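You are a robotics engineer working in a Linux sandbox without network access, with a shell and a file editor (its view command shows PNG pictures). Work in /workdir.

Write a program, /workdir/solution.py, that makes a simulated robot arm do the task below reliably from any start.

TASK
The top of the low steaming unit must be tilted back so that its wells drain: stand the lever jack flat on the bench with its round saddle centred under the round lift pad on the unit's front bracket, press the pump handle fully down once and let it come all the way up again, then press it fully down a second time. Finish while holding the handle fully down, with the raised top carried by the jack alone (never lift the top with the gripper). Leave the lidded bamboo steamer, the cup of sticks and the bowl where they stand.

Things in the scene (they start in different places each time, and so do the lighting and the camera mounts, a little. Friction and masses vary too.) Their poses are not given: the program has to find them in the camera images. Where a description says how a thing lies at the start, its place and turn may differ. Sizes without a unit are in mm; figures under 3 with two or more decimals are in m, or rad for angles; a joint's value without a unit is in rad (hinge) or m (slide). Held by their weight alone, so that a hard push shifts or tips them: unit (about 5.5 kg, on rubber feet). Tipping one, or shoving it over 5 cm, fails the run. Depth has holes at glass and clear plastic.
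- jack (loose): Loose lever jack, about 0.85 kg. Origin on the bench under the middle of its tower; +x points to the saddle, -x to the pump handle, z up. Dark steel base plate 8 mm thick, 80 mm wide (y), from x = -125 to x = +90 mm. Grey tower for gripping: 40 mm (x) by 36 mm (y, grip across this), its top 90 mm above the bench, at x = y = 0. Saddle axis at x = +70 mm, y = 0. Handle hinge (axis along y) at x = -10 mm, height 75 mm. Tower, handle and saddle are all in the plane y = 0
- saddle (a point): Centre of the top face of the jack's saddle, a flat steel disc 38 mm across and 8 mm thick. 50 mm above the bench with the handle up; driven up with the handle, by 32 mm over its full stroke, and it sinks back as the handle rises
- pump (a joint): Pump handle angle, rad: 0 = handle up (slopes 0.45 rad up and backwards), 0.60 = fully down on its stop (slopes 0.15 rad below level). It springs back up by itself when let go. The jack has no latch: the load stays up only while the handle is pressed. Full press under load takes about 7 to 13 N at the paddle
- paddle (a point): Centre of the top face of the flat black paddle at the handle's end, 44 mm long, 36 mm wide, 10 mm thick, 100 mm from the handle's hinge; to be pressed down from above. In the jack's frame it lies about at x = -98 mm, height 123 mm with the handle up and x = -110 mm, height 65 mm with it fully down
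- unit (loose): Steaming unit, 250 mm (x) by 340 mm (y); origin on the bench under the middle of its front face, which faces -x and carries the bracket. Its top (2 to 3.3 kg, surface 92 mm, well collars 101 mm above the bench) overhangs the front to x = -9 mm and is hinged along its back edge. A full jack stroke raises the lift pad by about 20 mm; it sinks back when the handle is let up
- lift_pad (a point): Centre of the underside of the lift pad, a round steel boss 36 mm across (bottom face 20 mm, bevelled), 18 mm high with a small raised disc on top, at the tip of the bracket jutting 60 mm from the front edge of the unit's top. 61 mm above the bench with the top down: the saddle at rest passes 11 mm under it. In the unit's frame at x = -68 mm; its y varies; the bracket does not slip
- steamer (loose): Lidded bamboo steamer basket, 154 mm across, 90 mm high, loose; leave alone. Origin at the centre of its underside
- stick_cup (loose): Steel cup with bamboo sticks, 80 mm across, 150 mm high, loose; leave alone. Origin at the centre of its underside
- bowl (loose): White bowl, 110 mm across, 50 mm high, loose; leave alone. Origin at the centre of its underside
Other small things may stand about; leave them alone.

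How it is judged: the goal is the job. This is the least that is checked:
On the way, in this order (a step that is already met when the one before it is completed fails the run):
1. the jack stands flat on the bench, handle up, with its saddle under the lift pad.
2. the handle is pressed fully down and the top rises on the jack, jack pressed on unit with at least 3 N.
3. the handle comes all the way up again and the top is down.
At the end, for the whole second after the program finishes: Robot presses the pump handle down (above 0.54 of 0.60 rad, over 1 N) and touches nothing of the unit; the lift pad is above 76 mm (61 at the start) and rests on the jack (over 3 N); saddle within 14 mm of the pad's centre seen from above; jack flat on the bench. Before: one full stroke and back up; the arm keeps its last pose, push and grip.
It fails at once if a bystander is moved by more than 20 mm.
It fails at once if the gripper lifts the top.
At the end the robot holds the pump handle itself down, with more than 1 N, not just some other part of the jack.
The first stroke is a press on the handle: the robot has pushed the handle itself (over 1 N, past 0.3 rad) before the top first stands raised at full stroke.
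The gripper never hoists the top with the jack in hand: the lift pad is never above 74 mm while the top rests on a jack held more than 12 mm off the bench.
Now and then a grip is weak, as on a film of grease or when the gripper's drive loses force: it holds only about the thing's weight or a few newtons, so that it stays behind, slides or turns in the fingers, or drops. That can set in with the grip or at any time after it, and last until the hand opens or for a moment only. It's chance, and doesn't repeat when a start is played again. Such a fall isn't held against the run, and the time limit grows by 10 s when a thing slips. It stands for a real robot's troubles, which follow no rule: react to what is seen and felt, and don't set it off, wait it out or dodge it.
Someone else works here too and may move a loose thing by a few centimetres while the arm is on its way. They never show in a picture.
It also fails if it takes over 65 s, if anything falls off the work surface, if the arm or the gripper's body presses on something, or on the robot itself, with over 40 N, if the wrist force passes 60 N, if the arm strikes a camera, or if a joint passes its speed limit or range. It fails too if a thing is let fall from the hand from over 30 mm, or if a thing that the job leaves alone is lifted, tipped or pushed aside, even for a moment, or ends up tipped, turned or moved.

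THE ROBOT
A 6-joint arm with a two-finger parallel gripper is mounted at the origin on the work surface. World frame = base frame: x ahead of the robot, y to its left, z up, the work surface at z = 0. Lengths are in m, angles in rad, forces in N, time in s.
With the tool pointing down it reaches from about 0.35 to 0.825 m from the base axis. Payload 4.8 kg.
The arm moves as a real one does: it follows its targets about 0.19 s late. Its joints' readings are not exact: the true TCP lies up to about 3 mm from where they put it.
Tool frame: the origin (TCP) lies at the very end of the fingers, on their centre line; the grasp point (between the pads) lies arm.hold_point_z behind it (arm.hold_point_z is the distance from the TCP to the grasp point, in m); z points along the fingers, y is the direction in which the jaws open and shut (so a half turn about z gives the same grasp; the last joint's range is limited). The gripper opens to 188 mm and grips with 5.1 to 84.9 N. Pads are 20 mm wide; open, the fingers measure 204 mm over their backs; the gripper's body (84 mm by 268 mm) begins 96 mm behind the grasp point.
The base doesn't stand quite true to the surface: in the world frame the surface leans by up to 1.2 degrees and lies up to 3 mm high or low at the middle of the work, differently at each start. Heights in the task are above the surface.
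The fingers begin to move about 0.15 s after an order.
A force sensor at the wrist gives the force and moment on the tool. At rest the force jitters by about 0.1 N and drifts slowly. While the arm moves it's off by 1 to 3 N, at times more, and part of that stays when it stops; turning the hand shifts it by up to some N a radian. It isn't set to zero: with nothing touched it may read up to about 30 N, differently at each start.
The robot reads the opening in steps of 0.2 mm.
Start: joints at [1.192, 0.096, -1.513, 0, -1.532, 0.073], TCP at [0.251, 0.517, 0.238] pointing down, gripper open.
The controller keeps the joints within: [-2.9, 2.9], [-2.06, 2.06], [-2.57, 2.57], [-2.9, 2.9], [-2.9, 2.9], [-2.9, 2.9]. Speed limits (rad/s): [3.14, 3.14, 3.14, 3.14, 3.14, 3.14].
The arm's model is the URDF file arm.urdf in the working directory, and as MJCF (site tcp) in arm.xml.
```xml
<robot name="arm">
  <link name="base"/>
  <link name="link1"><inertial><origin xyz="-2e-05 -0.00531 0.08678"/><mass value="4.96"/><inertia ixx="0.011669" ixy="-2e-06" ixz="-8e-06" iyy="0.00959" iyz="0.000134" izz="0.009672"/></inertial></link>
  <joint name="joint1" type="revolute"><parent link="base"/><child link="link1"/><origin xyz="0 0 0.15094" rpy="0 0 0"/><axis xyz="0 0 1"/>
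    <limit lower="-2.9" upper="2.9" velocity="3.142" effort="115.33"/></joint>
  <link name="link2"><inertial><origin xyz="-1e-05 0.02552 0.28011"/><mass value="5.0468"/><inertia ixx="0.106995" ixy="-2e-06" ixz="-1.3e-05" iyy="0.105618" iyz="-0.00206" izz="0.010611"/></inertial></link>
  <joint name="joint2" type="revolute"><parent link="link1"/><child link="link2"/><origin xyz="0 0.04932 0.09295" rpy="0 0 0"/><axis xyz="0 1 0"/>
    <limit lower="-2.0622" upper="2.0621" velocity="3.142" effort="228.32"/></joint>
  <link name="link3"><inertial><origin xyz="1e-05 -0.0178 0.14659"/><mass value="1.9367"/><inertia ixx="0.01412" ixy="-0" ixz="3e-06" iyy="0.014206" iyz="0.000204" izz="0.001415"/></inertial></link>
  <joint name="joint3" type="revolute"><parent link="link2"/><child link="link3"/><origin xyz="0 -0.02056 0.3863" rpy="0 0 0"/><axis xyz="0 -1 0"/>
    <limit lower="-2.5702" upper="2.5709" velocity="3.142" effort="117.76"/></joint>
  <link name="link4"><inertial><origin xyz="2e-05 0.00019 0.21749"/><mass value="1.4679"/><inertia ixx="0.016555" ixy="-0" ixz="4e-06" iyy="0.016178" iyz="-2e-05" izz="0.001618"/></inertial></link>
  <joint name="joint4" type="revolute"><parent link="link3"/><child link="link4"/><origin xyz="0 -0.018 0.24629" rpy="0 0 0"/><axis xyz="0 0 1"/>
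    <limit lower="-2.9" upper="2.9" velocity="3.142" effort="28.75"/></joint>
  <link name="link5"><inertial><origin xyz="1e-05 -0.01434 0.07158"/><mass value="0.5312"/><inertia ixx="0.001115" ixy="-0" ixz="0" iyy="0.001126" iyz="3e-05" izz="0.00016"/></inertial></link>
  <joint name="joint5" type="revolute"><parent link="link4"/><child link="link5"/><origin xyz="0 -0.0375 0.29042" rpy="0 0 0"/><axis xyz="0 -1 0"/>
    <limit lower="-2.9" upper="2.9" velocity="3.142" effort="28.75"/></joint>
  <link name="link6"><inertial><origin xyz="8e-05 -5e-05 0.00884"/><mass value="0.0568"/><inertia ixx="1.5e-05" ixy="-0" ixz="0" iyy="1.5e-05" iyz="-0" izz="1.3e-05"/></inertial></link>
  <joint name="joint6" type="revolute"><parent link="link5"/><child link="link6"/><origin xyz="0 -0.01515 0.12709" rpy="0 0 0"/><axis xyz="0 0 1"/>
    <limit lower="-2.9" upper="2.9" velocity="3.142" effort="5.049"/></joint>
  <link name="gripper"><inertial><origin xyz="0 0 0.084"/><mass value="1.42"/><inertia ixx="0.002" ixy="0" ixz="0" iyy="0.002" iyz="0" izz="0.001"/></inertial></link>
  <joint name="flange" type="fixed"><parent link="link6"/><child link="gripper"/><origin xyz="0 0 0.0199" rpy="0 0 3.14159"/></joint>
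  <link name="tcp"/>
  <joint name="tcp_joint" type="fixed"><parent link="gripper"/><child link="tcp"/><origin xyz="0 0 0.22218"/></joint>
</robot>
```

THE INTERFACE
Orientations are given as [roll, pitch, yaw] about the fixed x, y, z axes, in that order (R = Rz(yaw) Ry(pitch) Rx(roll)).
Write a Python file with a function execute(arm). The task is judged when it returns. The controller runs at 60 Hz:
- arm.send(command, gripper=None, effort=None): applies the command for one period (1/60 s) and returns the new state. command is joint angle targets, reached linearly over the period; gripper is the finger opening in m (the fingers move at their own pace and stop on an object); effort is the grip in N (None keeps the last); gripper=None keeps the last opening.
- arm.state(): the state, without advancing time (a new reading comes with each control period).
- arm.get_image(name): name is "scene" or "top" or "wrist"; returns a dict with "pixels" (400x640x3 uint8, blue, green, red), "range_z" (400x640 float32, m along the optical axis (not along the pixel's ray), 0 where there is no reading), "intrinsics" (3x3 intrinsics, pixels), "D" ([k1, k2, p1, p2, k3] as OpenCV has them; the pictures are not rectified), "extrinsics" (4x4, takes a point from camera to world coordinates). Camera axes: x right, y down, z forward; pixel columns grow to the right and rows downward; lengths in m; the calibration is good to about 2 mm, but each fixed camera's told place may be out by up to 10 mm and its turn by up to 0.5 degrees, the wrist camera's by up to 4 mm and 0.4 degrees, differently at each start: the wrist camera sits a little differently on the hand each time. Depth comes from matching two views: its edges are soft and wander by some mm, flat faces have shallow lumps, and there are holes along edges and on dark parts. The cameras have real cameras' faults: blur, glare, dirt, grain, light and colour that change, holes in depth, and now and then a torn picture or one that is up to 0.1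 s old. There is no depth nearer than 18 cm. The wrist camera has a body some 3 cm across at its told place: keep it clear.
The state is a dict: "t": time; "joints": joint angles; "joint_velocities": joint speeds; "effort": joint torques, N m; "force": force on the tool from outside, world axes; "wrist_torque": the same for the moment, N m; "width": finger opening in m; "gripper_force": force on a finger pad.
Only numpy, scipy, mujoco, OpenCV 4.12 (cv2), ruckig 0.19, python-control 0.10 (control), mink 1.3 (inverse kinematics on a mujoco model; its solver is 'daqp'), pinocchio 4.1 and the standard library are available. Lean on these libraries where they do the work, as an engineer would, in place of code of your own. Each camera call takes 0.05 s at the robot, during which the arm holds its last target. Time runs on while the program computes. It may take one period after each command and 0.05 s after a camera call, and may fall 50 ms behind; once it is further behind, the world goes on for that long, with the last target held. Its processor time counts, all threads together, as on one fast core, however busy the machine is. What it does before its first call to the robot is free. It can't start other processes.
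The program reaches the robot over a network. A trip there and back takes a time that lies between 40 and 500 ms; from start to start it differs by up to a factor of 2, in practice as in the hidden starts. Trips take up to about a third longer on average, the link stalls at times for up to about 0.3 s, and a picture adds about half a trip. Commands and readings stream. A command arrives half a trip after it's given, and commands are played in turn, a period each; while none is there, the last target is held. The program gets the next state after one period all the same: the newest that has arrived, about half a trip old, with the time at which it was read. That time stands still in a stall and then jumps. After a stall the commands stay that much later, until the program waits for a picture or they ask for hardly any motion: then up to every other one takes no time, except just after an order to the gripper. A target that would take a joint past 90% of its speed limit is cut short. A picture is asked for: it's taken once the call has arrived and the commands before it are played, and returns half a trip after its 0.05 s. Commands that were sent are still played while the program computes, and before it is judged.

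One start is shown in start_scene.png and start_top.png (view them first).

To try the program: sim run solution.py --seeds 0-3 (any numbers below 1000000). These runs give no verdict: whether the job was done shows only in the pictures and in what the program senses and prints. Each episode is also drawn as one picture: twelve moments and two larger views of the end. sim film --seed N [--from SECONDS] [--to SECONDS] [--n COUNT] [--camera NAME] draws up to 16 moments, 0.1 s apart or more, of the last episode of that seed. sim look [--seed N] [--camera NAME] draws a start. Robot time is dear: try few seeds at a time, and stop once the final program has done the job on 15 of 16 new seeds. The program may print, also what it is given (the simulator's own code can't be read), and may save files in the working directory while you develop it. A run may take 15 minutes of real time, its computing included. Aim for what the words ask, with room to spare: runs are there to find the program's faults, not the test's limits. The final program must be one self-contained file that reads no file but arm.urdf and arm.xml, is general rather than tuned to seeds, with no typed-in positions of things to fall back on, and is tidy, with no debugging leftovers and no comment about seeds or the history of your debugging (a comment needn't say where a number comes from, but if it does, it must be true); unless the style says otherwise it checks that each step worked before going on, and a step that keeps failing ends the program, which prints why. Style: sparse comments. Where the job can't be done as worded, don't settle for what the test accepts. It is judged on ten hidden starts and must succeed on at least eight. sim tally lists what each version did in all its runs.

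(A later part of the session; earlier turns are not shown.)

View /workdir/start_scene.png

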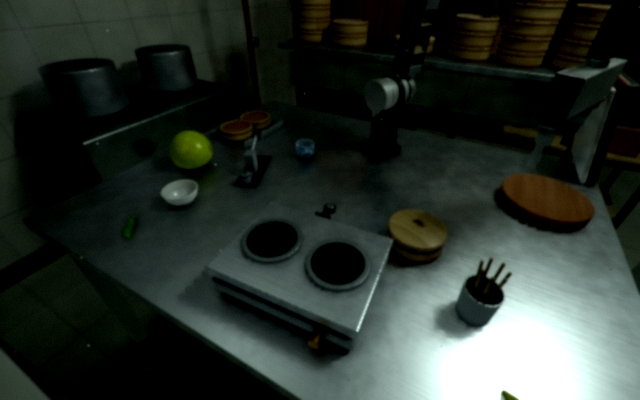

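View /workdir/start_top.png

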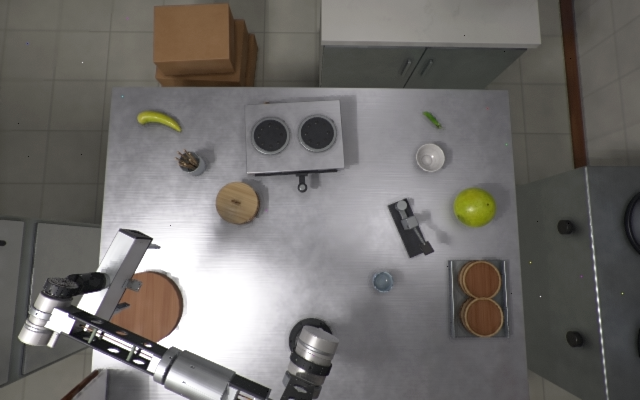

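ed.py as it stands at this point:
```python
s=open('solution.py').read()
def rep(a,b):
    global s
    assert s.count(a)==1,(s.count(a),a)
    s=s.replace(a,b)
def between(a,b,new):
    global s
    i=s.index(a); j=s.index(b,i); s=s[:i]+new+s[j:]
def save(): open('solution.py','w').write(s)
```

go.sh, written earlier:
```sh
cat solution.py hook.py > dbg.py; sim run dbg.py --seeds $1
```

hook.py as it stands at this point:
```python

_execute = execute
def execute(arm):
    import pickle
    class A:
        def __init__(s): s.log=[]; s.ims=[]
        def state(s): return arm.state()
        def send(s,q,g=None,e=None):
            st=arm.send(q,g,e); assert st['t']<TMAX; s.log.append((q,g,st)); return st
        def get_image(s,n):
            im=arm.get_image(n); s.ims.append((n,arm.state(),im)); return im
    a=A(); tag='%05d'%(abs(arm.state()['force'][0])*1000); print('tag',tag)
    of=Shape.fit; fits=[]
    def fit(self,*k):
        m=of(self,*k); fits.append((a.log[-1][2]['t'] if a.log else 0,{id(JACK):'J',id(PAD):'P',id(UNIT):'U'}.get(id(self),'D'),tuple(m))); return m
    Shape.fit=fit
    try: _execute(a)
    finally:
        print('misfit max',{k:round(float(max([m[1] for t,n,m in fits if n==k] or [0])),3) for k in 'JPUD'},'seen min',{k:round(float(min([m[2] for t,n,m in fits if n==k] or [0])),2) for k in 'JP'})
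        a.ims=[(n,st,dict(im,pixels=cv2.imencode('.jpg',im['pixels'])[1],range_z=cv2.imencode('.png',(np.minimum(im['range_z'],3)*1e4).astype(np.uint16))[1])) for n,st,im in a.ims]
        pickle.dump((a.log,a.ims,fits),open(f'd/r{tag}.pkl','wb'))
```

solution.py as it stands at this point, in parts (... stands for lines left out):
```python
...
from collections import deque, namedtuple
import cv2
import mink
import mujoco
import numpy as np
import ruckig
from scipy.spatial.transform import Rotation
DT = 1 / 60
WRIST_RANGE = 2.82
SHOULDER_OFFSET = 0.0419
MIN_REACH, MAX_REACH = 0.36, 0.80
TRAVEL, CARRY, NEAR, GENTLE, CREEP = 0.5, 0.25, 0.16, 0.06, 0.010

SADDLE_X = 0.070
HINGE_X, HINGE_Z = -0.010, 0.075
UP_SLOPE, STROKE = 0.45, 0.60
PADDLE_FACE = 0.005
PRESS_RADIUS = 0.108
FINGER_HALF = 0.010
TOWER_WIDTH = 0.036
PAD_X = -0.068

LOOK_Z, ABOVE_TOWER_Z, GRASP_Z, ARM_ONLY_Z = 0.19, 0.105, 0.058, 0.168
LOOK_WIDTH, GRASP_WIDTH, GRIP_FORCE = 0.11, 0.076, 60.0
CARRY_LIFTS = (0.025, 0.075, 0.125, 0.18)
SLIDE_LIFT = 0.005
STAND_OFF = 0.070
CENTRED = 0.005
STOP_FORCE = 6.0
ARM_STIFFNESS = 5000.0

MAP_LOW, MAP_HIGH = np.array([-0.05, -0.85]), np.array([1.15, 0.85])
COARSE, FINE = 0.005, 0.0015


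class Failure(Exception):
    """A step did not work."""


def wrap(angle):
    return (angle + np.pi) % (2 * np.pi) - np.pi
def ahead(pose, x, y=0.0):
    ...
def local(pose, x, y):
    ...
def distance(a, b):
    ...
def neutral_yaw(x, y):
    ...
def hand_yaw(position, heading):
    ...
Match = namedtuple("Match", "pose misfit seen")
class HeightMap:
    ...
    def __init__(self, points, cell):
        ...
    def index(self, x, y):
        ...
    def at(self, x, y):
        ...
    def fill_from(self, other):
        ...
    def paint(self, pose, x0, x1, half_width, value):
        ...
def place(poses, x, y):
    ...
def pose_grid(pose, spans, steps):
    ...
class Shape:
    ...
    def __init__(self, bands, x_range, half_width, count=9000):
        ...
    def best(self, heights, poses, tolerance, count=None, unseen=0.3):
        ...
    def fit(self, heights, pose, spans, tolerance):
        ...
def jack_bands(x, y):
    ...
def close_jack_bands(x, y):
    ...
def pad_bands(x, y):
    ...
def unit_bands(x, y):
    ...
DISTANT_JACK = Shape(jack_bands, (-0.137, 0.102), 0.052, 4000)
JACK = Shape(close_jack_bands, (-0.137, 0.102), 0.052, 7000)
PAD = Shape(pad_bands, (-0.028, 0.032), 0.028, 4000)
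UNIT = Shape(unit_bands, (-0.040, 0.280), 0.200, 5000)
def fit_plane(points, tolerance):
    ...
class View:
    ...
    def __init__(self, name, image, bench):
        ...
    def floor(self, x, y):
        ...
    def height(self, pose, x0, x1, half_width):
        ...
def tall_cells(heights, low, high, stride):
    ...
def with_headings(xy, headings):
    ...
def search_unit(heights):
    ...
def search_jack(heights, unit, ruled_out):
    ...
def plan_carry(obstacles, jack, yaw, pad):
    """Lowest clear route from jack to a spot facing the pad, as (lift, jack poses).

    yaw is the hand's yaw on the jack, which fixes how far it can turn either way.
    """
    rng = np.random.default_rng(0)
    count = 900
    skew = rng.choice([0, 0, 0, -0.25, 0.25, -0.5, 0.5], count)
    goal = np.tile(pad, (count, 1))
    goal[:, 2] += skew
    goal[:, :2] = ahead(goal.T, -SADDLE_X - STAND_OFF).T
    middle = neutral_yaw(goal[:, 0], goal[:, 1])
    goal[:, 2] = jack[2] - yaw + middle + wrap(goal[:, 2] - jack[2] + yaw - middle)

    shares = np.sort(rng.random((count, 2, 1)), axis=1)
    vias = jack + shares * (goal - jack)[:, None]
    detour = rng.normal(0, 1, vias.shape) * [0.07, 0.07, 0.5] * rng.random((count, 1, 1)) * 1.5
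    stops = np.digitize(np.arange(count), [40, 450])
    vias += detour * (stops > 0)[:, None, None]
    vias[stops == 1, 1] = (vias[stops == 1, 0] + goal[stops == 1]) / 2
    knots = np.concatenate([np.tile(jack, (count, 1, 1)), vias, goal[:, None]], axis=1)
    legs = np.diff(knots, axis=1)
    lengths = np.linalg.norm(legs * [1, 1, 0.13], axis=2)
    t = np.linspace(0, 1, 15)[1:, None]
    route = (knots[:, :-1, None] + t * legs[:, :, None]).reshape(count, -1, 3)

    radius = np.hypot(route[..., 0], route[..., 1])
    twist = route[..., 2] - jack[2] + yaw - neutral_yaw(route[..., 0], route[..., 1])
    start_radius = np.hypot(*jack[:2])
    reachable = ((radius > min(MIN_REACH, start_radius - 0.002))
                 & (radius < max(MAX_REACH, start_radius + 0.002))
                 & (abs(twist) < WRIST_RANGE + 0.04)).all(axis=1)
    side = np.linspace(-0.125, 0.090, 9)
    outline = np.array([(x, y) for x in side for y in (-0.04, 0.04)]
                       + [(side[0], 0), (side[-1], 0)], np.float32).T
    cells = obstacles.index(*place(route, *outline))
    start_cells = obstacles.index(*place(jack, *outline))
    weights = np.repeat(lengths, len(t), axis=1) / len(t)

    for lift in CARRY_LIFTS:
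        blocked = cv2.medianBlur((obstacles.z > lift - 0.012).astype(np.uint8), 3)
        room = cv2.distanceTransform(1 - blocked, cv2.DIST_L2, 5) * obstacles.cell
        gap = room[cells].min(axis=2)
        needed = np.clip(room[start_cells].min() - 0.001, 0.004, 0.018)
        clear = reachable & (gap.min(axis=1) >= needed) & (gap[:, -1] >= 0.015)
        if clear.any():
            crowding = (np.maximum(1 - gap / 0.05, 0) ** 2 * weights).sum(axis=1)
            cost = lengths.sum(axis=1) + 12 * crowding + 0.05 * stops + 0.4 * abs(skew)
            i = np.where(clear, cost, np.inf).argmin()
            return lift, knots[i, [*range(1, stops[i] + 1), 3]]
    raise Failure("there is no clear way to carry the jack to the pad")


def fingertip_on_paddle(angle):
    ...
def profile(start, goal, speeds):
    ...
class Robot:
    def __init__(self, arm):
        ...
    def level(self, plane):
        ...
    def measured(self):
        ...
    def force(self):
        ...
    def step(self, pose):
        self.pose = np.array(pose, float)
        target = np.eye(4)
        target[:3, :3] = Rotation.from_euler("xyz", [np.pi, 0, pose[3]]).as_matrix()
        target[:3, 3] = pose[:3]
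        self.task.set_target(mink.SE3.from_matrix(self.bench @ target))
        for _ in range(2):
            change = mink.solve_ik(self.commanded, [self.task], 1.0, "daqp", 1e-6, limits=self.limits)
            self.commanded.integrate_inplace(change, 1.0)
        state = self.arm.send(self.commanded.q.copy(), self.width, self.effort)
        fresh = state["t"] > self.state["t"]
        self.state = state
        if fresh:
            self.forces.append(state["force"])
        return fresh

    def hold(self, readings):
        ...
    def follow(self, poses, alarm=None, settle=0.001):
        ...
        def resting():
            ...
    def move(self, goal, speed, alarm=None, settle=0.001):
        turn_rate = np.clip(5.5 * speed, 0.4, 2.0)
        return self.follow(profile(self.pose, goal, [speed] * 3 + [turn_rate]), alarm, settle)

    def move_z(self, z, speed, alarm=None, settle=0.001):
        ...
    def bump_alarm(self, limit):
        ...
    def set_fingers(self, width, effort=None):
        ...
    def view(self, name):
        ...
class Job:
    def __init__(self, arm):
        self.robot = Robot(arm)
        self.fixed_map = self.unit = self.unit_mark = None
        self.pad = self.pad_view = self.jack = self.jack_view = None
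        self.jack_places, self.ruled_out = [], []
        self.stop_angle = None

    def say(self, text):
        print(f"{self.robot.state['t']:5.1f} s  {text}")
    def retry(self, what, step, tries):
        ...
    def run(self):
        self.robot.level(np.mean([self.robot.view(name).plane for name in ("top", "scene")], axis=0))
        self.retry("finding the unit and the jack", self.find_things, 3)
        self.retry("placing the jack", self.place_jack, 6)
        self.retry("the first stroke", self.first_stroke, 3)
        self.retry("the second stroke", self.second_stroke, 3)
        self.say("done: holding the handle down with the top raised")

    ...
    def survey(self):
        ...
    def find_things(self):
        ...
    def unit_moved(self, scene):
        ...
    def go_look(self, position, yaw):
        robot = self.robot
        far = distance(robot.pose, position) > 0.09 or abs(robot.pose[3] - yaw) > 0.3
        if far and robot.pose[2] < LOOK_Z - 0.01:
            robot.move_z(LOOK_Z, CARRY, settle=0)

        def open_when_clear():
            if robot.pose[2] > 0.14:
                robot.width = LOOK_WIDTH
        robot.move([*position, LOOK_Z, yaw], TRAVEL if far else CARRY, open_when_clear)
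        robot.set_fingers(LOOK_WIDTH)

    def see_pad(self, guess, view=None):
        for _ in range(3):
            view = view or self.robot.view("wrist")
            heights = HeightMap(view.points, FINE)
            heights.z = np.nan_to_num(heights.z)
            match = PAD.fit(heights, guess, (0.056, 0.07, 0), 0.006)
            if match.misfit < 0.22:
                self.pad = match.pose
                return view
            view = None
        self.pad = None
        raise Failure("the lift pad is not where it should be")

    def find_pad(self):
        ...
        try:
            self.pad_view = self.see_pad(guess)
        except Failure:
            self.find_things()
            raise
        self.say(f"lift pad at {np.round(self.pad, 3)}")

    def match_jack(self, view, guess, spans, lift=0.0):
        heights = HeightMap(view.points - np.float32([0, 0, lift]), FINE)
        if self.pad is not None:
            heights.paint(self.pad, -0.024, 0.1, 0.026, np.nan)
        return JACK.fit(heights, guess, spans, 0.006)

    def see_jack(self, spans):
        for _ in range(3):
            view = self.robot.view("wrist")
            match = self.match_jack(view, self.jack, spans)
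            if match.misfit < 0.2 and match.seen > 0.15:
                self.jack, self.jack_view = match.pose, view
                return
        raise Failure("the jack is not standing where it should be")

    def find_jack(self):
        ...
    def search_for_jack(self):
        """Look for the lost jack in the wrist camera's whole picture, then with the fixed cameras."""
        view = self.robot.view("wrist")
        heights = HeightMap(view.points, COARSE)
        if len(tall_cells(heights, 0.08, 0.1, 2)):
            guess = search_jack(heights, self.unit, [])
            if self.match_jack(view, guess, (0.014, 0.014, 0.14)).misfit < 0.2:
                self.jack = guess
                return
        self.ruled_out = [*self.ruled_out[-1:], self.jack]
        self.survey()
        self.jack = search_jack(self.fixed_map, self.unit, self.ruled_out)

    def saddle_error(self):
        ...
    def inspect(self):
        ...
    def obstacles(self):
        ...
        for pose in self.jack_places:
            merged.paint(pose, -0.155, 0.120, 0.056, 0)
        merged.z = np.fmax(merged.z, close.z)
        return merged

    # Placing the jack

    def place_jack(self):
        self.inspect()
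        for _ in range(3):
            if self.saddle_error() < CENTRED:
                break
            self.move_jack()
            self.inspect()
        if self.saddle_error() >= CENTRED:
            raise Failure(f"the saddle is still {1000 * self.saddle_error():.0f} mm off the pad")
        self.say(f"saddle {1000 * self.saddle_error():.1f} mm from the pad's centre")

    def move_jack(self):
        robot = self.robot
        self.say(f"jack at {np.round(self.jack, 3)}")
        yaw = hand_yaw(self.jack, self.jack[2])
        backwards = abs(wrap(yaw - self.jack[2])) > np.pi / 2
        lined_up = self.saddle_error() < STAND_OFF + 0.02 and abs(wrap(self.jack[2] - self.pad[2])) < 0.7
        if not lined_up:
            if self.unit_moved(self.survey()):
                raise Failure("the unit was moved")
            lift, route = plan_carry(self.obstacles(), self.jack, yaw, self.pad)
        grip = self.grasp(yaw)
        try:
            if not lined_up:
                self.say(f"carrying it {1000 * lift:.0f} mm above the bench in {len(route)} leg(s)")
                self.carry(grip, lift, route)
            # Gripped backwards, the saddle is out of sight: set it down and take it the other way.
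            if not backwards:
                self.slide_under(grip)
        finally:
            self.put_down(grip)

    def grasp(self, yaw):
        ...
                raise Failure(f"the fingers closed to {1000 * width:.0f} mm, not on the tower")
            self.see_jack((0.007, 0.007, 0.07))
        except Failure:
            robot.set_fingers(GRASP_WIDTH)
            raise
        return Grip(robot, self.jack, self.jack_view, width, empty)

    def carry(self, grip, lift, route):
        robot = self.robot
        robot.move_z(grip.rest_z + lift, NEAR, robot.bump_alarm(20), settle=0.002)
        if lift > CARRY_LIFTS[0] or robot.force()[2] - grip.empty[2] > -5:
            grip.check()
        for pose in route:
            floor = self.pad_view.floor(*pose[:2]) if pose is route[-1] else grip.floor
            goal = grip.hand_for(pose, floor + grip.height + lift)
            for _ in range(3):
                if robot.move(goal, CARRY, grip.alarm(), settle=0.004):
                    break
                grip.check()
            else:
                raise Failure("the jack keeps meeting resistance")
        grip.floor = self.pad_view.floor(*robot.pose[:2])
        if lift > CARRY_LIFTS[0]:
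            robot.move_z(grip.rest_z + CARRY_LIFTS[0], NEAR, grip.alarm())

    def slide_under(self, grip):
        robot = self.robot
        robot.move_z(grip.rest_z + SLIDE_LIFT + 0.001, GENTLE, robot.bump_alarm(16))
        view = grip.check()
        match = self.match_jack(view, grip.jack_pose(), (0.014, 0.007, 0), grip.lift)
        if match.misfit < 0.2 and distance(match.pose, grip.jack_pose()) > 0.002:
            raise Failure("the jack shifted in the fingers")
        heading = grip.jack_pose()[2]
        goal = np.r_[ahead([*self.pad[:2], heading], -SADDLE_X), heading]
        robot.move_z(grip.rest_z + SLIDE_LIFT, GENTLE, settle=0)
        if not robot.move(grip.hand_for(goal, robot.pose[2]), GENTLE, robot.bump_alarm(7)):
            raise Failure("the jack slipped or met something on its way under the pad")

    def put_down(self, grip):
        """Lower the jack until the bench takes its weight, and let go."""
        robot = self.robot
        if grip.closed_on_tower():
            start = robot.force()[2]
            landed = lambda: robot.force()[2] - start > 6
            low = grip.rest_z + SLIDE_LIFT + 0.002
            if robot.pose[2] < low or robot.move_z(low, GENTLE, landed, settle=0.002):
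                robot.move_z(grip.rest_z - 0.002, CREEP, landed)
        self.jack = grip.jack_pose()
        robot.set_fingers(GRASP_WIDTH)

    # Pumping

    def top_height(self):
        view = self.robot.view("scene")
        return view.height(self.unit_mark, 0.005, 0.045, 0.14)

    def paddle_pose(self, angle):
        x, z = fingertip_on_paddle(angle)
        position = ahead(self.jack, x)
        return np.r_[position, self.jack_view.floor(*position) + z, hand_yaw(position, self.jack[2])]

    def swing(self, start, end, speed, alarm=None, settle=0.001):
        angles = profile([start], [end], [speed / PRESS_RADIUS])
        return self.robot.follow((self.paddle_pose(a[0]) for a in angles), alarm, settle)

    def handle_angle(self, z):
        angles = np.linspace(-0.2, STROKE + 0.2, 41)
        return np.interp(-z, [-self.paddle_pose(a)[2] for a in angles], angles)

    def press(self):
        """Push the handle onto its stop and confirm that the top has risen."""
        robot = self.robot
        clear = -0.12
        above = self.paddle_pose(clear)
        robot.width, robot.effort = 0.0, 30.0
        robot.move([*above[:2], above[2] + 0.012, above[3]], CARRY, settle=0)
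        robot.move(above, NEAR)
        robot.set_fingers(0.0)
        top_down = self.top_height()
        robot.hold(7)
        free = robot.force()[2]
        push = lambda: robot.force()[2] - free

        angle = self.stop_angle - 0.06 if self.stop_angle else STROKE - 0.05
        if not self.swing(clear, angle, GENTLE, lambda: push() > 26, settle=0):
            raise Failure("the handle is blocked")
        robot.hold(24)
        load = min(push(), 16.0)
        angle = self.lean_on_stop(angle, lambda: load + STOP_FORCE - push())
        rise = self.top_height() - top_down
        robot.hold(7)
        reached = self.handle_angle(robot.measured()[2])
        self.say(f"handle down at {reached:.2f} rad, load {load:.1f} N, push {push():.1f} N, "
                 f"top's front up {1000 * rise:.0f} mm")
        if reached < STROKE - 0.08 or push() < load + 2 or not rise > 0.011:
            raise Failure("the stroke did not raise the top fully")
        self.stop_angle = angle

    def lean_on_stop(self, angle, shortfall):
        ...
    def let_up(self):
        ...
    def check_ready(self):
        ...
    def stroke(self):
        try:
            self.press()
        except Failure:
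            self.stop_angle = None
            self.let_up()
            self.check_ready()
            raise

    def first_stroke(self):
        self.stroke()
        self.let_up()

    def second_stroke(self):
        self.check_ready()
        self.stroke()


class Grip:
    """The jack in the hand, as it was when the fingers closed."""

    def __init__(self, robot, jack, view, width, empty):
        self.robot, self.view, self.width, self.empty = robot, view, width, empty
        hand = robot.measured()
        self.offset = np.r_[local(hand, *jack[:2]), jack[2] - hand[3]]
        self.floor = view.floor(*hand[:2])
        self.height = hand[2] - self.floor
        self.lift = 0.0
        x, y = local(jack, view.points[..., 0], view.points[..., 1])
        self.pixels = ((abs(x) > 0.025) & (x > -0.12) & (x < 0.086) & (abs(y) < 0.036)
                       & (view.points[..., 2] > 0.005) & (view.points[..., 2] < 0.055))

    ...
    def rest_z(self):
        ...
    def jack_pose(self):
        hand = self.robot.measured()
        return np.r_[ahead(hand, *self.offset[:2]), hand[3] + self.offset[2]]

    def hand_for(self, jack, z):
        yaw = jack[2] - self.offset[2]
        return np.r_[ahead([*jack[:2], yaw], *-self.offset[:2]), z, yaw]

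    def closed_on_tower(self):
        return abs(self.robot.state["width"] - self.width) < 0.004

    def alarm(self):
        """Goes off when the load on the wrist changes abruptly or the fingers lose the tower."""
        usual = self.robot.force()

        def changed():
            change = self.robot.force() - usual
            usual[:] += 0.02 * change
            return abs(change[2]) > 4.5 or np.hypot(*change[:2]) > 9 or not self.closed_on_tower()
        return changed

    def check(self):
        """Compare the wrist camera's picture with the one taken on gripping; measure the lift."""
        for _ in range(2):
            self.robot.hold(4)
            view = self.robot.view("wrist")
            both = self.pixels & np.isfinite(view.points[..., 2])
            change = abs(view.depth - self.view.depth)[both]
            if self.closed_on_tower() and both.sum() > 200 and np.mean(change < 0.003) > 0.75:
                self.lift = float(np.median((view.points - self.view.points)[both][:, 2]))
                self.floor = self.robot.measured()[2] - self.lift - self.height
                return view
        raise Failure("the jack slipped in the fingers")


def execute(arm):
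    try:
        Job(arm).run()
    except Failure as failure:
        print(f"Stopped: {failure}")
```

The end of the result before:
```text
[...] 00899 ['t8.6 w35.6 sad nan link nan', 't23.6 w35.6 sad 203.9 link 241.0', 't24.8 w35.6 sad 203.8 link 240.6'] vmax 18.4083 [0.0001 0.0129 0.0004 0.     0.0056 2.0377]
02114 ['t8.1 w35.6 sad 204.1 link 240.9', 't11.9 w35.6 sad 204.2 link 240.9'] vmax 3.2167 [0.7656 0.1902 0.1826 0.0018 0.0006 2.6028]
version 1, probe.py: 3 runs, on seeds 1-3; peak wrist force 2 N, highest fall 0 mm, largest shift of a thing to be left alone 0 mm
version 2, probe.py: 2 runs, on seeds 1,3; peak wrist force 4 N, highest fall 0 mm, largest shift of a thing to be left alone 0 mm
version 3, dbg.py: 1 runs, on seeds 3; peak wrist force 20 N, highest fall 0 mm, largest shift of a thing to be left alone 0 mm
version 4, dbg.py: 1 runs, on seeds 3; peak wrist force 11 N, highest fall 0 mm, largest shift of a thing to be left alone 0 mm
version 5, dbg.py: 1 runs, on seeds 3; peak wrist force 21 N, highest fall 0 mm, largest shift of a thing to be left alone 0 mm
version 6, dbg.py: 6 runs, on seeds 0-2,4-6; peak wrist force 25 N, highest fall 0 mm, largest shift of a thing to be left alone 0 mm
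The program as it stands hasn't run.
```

```bash
cd /workdir; python - <<'E'
from ed import *
rep("ARM_STIFFNESS = 5000.0\n","")
rep("STOP_FORCE = 6.0","STOP_FORCE = 5.0")
rep("CENTRED = 0.005","CENTRED, STILL_CENTRED = 0.005, 0.007")
rep("np.clip(5.5 * speed, 0.4, 2.0)","np.clip(6 * speed, 0.4, 1.7)")
rep("""(radius > min(MIN_REACH, start_radius - 0.002))""","""(radius > np.minimum(min(MIN_REACH, start_radius), radius[:, -1:]) - 0.01)""")
rep("max(MAX_REACH, start_radius + 0.002))","max(MAX_REACH, start_radius) + 0.01)")
rep("        self.stop_angle = None\n\n    def say","        self.stop_angle = None\n        self.just_placed = False\n\n    def say")
between("    def place_jack","    def move_jack",'''    def place_jack(self, tolerance=CENTRED):
        self.inspect()
        if self.saddle_error() >= tolerance:
            self.move_jack()
            self.inspect()
        if self.saddle_error() >= tolerance:
            raise Failure(f"the saddle is still {1000 * self.saddle_error():.0f} mm from the pad")
        self.just_placed = True
        self.say(f"saddle {1000 * self.saddle_error():.1f} mm from the pad's centre")

''')
# keep the loop form: a backwards grip takes two moves
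rep('''        if self.saddle_error() >= tolerance:
            self.move_jack()
''','''        for _ in range(2):
            if self.saddle_error() < tolerance:
                break
            self.move_jack()
''')
rep('''        robot = self.robot
        self.say(f"jack at {np.round(self.jack, 3)}")''','''        self.say(f"jack at {np.round(self.jack, 3)}")''')
rep('''            if not lined_up:
                self.say(f"carrying it {1000 * lift:.0f} mm above the bench in {len(route)} leg(s)")
                self.carry(grip, lift, route)
''','''            if lined_up:
                self.robot.move_z(grip.rest_z + SLIDE_LIFT, GENTLE, self.robot.bump_alarm(16))
            else:
                self.say(f"carrying it {1000 * lift:.0f} mm above the bench in {len(route)} leg(s)")
                self.carry(grip, lift, route)
            grip.check()
''')
between("    def carry(","    # Pumping",'''    def carry(self, grip, lift, route):
        robot = self.robot
        robot.move_z(grip.rest_z + lift, NEAR, robot.bump_alarm(20), settle=0.002)
        if lift > CARRY_LIFTS[0] or grip.weight() < 5:
            grip.check()
        for leg, pose in enumerate(route, 1):
            last = leg == len(route)
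            if last:
                grip.floor = self.pad_view.floor(*pose[:2])
            goal = grip.hand_for(pose, grip.rest_z + lift)
            for _ in range(3):
                if robot.move(goal, CARRY, grip.alarm(), settle=0.0015 if last else 0.012):
                    break
                grip.check()
            else:
                raise Failure("the jack keeps meeting resistance")
        if lift > CARRY_LIFTS[0]:
            robot.move_z(grip.rest_z + CARRY_LIFTS[0], NEAR, grip.alarm())

    def slide_under(self, grip):
        robot = self.robot
        heading = grip.jack_pose()[2]
        goal = np.r_[ahead([*self.pad[:2], heading], -SADDLE_X), heading]
        z = grip.rest_z + SLIDE_LIFT
        if not (robot.move_z(z, GENTLE, grip.alarm(), settle=0.002)
                and robot.move(grip.hand_for(goal, z), GENTLE, robot.bump_alarm(7))):
            raise Failure("the jack slipped or met something on its way under the pad")

    def put_down(self, grip):
        """Lower the jack until the bench takes its weight, and let go."""
        robot = self.robot

        def landed():
            return grip.weight() < 2.5
        for z, speed in ((grip.rest_z + SLIDE_LIFT + 0.002, GENTLE), (grip.rest_z - 0.004, CREEP)):
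            if robot.pose[2] > z and grip.closed_on_tower() and not landed():
                robot.move_z(z, speed, landed, settle=0.002)
        self.jack = grip.jack_pose()
        robot.set_fingers(GRASP_WIDTH)

''')
between("    def top_height","    def paddle_pose",'''    def front_height(self, scene):
        return scene.height(self.unit_mark, 0.005, 0.045, 0.14)

''')
between("    def press(","class Grip",'''    def poise(self):
        """Bring the shut fingers just above the paddle; returns the height of the top's front."""
        robot = self.robot
        above = self.paddle_pose(CLEAR_ANGLE)
        robot.width, robot.effort = 0.0, 30.0
        robot.move([*above[:2], above[2] + 0.012, above[3]], CARRY, settle=0)
        robot.move(above, NEAR, settle=0.002)
        robot.set_fingers(0.0)
        match = self.match_jack(robot.view("wrist"), self.jack, (0.035, 0.035, 0.14))
        if match.misfit < JACK_MISFIT and distance(match.pose, self.jack) > 0.007:
            raise Failure("the jack was moved")
        scene = robot.view("scene")
        if self.unit_moved(HeightMap(scene.points, COARSE)):
            raise Failure("the unit was moved")
        return self.front_height(scene)

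    def press(self):
        """Push the handle onto its stop and confirm that the top has risen."""
        robot = self.robot
        top_down = self.poise()
        robot.hold(7)
        free = robot.force()[2]

        def push():
            return robot.force()[2] - free
        angle = self.stop_angle - 0.06 if self.stop_angle else STROKE - 0.06
        self.stop_angle = None
        if not self.swing(CLEAR_ANGLE, angle, GENTLE, lambda: push() > 26, settle=0):
            raise Failure("the handle is blocked")
        robot.hold(24)
        load = min(push(), 16.0)
        while push() < load + STOP_FORCE:
            if angle > STROKE + 0.2:
                raise Failure("the handle's stop was not felt")
            if robot.step(self.paddle_pose(angle)):
                angle += CREEP * DT / PRESS_RADIUS
        # The arm runs behind its targets: take back the part it has not yet played.
        angle -= 0.012
        robot.step(self.paddle_pose(angle))
        robot.hold(20)
        rise = self.front_height(robot.view("scene")) - top_down
        robot.hold(7)
        reached = self.handle_angle(robot.measured()[2])
        self.say(f"handle on its stop near {reached:.2f} rad, load {load:.1f} N, push {push():.1f} N, "
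                 f"top's front up {1000 * rise:.0f} mm")
        raised = rise > 0.011 if np.isfinite(rise) else load > 5
        if reached < STROKE - 0.12 or push() < load + 2 or not raised:
            raise Failure("the stroke did not raise the top fully")
        self.stop_angle = angle

    def let_up(self):
        self.swing(self.handle_angle(self.robot.pose[2]), CLEAR_ANGLE, 1.5 * GENTLE, settle=0)

    def handle_is_up(self):
        x, y = local(self.jack, self.jack_view.points[..., 0], self.jack_view.points[..., 1])
        z = self.jack_view.points[..., 2]
        handle = (x > -0.11) & (x < -0.05) & (abs(y) < np.where(x < -0.083, 0.014, 0.004)) & (z > 0.04)
        sag = jack_bands(x[handle], y[handle])[1] - z[handle]
        return len(sag) > 10 and np.median(sag) < 0.004

    def stroke(self):
        """Check that the jack is centred, its handle up and the top down, then press."""
        if not self.just_placed:
            self.retry("centring the jack", lambda: self.place_jack(STILL_CENTRED), 4)
        self.just_placed = False
        if not self.handle_is_up():
            raise Failure("the handle is not all the way up")
        try:
            self.press()
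        except Failure:
            self.let_up()
            raise


''')
rep('''self.first_stroke, 3)
''','''self.stroke, 3)
        self.let_up()
''')
rep("self.second_stroke","self.stroke")
rep("UP_SLOPE, STROKE = 0.45, 0.60","UP_SLOPE, STROKE, CLEAR_ANGLE = 0.45, 0.60, -0.12")
rep("COARSE, FINE = 0.005, 0.0015\n","COARSE, FINE = 0.005, 0.0015\nJACK_MISFIT, PAD_MISFIT = 0.23, 0.22\n")
rep("match.misfit < 0.22","match.misfit < PAD_MISFIT")
rep("match.misfit < 0.2 and match.seen > 0.15","match.misfit < JACK_MISFIT and match.seen > 0.12")
rep(".misfit < 0.2:",".misfit < JACK_MISFIT:")
rep('''    def match_jack(self, view, guess, spans, lift=0.0):
        heights = HeightMap(view.points - np.float32([0, 0, lift]), FINE)''','''    def match_jack(self, view, guess, spans):
        heights = HeightMap(view.points, FINE)''')
rep("        self.lift = 0.0\n","")
rep('''    def closed_on_tower''','''    def weight(self):
        return self.empty[2] - self.robot.force()[2]

    def closed_on_tower''')
between("    def check(self)","def execute",'''    def check(self):
        """Compare the wrist camera's picture with the one taken on gripping; update the rest height."""
        for _ in range(2):
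            self.robot.hold(4)
            view = self.robot.view("wrist")
            both = self.pixels & np.isfinite(view.points[..., 2])
            if not self.closed_on_tower() or both.sum() < 200:
                continue
            lift = max(float(np.median((view.points - self.view.points)[both][:, 2])), 0)
            self.floor = self.robot.measured()[2] - lift - self.height
            if np.mean(abs(view.depth - self.view.depth)[both] < 0.003) > 0.75:
                return
        raise Failure("the jack slipped in the fingers")


''')
save()
h=open('hook.py').read()
h=h.replace("    try: _execute(a)","""    oh=Job.handle_is_up
    def hu(self):
        x, y = local(self.jack, self.jack_view.points[..., 0], self.jack_view.points[..., 1]); z = self.jack_view.points[..., 2]
        k = (x > -0.11) & (x < -0.05) & (abs(y) < np.where(x < -0.083, 0.014, 0.004)) & (z > 0.04)
        print('        sag',k.sum(),round(float(np.median(jack_bands(x[k], y[k])[1] - z[k]))*1e3,1)); return oh(self)
    Job.handle_is_up=hu
    try: _execute(a)""")
open('hook.py','w').write(h)
E
rm d/r*; sh go.sh 7-14
```

```text
seed 7: ran (32.19 s, 0.61 s of it while the program computed)
  peaks (forces smoothed over 0.04 s; joint_speed as a share of its limit): {'wrist_N': 21.5, 'joint_speed': 0.39}
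  printed:
    tag 01173
      2.5 s  lift pad at [ 0.577 -0.023 -0.489]
      3.9 s  jack at [0.517 0.278 0.214]
      7.7 s  carrying it 25 mm above the bench in 1 leg(s)
     16.6 s  saddle 0.8 mm from the pad's centre
            sag 1848 0.1
     22.8 s  handle on its stop near 0.62 rad, load 10.1 N, push 20.1 N, top's front up 14 mm
     25.2 s  saddle 1.6 mm from the pad's centre
            sag 1888 0.3
     30.8 s  handle on its stop near 0.62 rad, load 10.4 N, push 20.4 N, top's front up 15 mm
     30.8 s  done: holding the handle down with the top raised
    misfit max {'J': 0.13, 'P': 0.091, 'U': 0.117, 'D': 0.165} seen min {'J': 0.31, 'P': 1.0}
seed 8: ran (39.24 s, 0.83 s of it while the program computed)
  peaks (forces smoothed over 0.04 s; joint_speed as a share of its limit): {'wrist_N': 20.67, 'joint_speed': 0.38}; upsets: ['jack was moved 16 mm at 8.0 s']
  printed:
    tag 00112
      2.5 s  lift pad at [ 0.575  0.011 -0.142]
      3.9 s  jack at [ 0.454 -0.259 -0.655]
      3.9 s  placing the jack: the unit was moved
      5.6 s  lift pad at [ 0.575  0.011 -0.163]
      7.1 s  jack at [ 0.455 -0.26  -0.648]
      8.9 s  placing the jack: the jack was moved
     10.2 s  jack at [ 0.463 -0.246 -0.652]
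     14.1 s  carrying it 25 mm above the bench in 2 leg(s)
     23.4 s  saddle 1.2 mm from the pad's centre
            sag 2047 0.4
     29.8 s  handle on its stop near 0.64 rad, load 9.3 N, push 19.0 N, top's front up 14 mm
     32.3 s  saddle 3.4 mm from the pad's centre
            sag 2143 0.6
     37.8 s  handle on its stop near 0.64 rad, load 9.4 N, push 19.1 N, top's front up 14 mm
     37.8 s  done: holding the handle down with the top raised
    misfit max {'J': 0.132, 'P': 0.099, 'U': 0.128, 'D': 0.197} seen min {'J': 0.33, 'P': 1.0}
seed 9: ran (35.13 s, 0.55 s of it while the program computed)
  peaks (forces smoothed over 0.04 s; joint_speed as a share of its limit): {'wrist_N': 23.78, 'joint_speed': 0.45}; upsets: ['jack was moved 22 mm at 4.8 s']
  printed:
    tag 02147
      2.5 s  lift pad at [0.604 0.009 0.093]
      5.2 s  jack at [ 0.445  0.376 -2.892]
      9.2 s  carrying it 25 mm above the bench in 2 leg(s)
     19.6 s  saddle 1.6 mm from the pad's centre
            sag 1766 0.2
     25.7 s  handle on its stop near 0.60 rad, load 11.9 N, push 21.9 N, top's front up 15 mm
     28.2 s  saddle 3.0 mm from the pad's centre
            sag 1720 0.6
     33.7 s  handle on its stop near 0.60 rad, load 11.8 N, push 22.2 N, top's front up 15 mm
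     33.7 s  done: holding the handle down with the top raised
    misfit max {'J': 0.138, 'P': 0.106, 'U': 0.097, 'D': 0.234} seen min {'J': 0.32, 'P': 1.0}
seed 10: ran (33.03 s, 0.55 s of it while the program computed)
  peaks (forces smoothed over 0.04 s; joint_speed as a share of its limit): {'wrist_N': 20.12, 'joint_speed': 0.71}
  printed:
    tag 01447
      2.7 s  lift pad at [ 0.552 -0.109  0.07 ]
      4.1 s  jack at [ 0.479 -0.292  1.008]
      8.0 s  carrying it 25 mm above the bench in 2 leg(s)
     17.6 s  saddle 2.7 mm from the pad's centre
            sag 1845 0.2
     23.7 s  handle on its stop near 0.61 rad, load 9.2 N, push 19.3 N, top's front up 15 mm
     26.2 s  saddle 1.4 mm from the pad's centre
            sag 1852 0.5
     31.6 s  handle on its stop near 0.60 rad, load 9.5 N, push 19.5 N, top's front up 15 mm
     31.6 s  done: holding the handle down with the top raised
    misfit max {'J': 0.123, 'P': 0.075, 'U': 0.133, 'D': 0.192} seen min {'J': 0.34, 'P': 1.0}
seed 11: ran (33.58 s, 0.54 s of it while the program computed)
  peaks (forces smoothed over 0.04 s; joint_speed as a share of its limit): {'wrist_N': 21.82, 'joint_speed': 0.49}
  printed:
    tag 03260
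      2.6 s  lift pad at [ 0.567 -0.078  0.16 ]
      4.6 s  jack at [ 0.565 -0.241 -1.754]
      8.4 s  carrying it 25 mm above the bench in 2 leg(s)
     18.0 s  saddle 3.8 mm from the pad's centre
            sag 2254 0.9
     24.2 s  handle on its stop near 0.62 rad, load 10.1 N, push 20.6 N, top's front up 15 mm
     26.6 s  saddle 3.5 mm from the pad's centre
            sag 2208 0.9
     32.1 s  handle on its stop near 0.62 rad, load 10.2 N, push 20.5 N, top's front up 14 mm
     32.1 s  done: holding the handle down with the top raised
    misfit max {'J': 0.129, 'P': 0.114, 'U': 0.129, 'D': 0.19} seen min {'J': 0.36, 'P': 1.0}
seed 12: ran (32.96 s, 0.59 s of it while the program computed)
  peaks (forces smoothed over 0.04 s; joint_speed as a share of its limit): {'wrist_N': 23.27, 'joint_speed': 0.41}
  printed:
    tag 01822
      2.3 s  lift pad at [ 0.525  0.069 -0.145]
      4.2 s  jack at [0.426 0.341 1.531]
      8.0 s  carrying it 25 mm above the bench in 2 leg(s)
     17.4 s  saddle 0.8 mm from the pad's centre
            sag 1346 -0.7
     23.6 s  handle on its stop near 0.62 rad, load 11.3 N, push 21.5 N, top's front up 14 mm
     26.0 s  saddle 2.2 mm from the pad's centre
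            sag 1583 -0.5
     31.5 s  handle on its stop near 0.62 rad, load 11.3 N, push 21.3 N, top's front up 14 mm
     31.5 s  done: holding the handle down with the top raised
    misfit max {'J': 0.146, 'P': 0.109, 'U': 0.121, 'D': 0.172} seen min {'J': 0.31, 'P': 1.0}
seed 13: ran (33.42 s, 0.61 s of it while the program computed)
  peaks (forces smoothed over 0.04 s; joint_speed as a share of its limit): {'wrist_N': 26.43, 'joint_speed': 0.64}; upsets: ['jack was moved 32 mm at 2.2 s']
  printed:
    tag 01141
      2.8 s  lift pad at [ 0.644 -0.111 -0.048]
      4.3 s  jack at [ 0.507 -0.24   0.787]
      8.3 s  carrying it 25 mm above the bench in 1 leg(s)
     17.1 s  saddle 1.3 mm from the pad's centre
            sag 1706 -0.0
     23.8 s  handle on its stop near 0.64 rad, load 11.2 N, push 24.0 N, top's front up 15 mm
     26.3 s  saddle 0.7 mm from the pad's centre
            sag 1915 -0.2
     32.0 s  handle on its stop near 0.64 rad, load 11.3 N, push 22.1 N, top's front up 15 mm
     32.0 s  done: holding the handle down with the top raised
    misfit max {'J': 0.116, 'P': 0.1, 'U': 0.102, 'D': 0.159} seen min {'J': 0.33, 'P': 1.0}
seed 14: ran (38.37 s, 0.99 s of it while the program computed)
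  peaks (forces smoothed over 0.04 s; joint_speed as a share of its limit): {'wrist_N': 22.78, 'joint_speed': 0.55}
  printed:
    tag 02700
      2.9 s  lift pad at [ 0.56  -0.116  0.333]
      4.8 s  placing the jack: the jack is not standing where it should be
      9.0 s  jack at [ 0.432  0.341 -2.024]
     12.9 s  carrying it 25 mm above the bench in 1 leg(s)
     22.6 s  saddle 1.5 mm from the pad's centre
            sag 2122 0.5
     28.9 s  handle on its stop near 0.62 rad, load 10.1 N, push 21.1 N, top's front up 15 mm
     31.3 s  saddle 1.2 mm from the pad's centre
            sag 2060 0.2
     36.9 s  handle on its stop near 0.62 rad, load 10.4 N, push 21.2 N, top's front up 15 mm
     36.9 s  done: holding the handle down with the top raised
    misfit max {'J': 0.603, 'P': 0.092, 'U': 0.124, 'D': 0.286} seen min {'J': 0.33, 'P': 1.0}
seed 7 drawn, picture: /workdir/pics/film_22_7.png
seed 8 drawn, picture: /workdir/pics/film_22_8.png
seed 9 drawn, picture: /workdir/pics/film_22_9.png
seed 10 drawn, picture: /workdir/pics/film_22_10.png
seed 11 drawn, picture: /workdir/pics/film_22_11.png
seed 12 drawn, picture: /workdir/pics/film_22_12.png
seed 13 drawn, picture: /workdir/pics/film_22_13.png
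seed 14 drawn, picture: /workdir/pics/film_22_14.png
8 run
```

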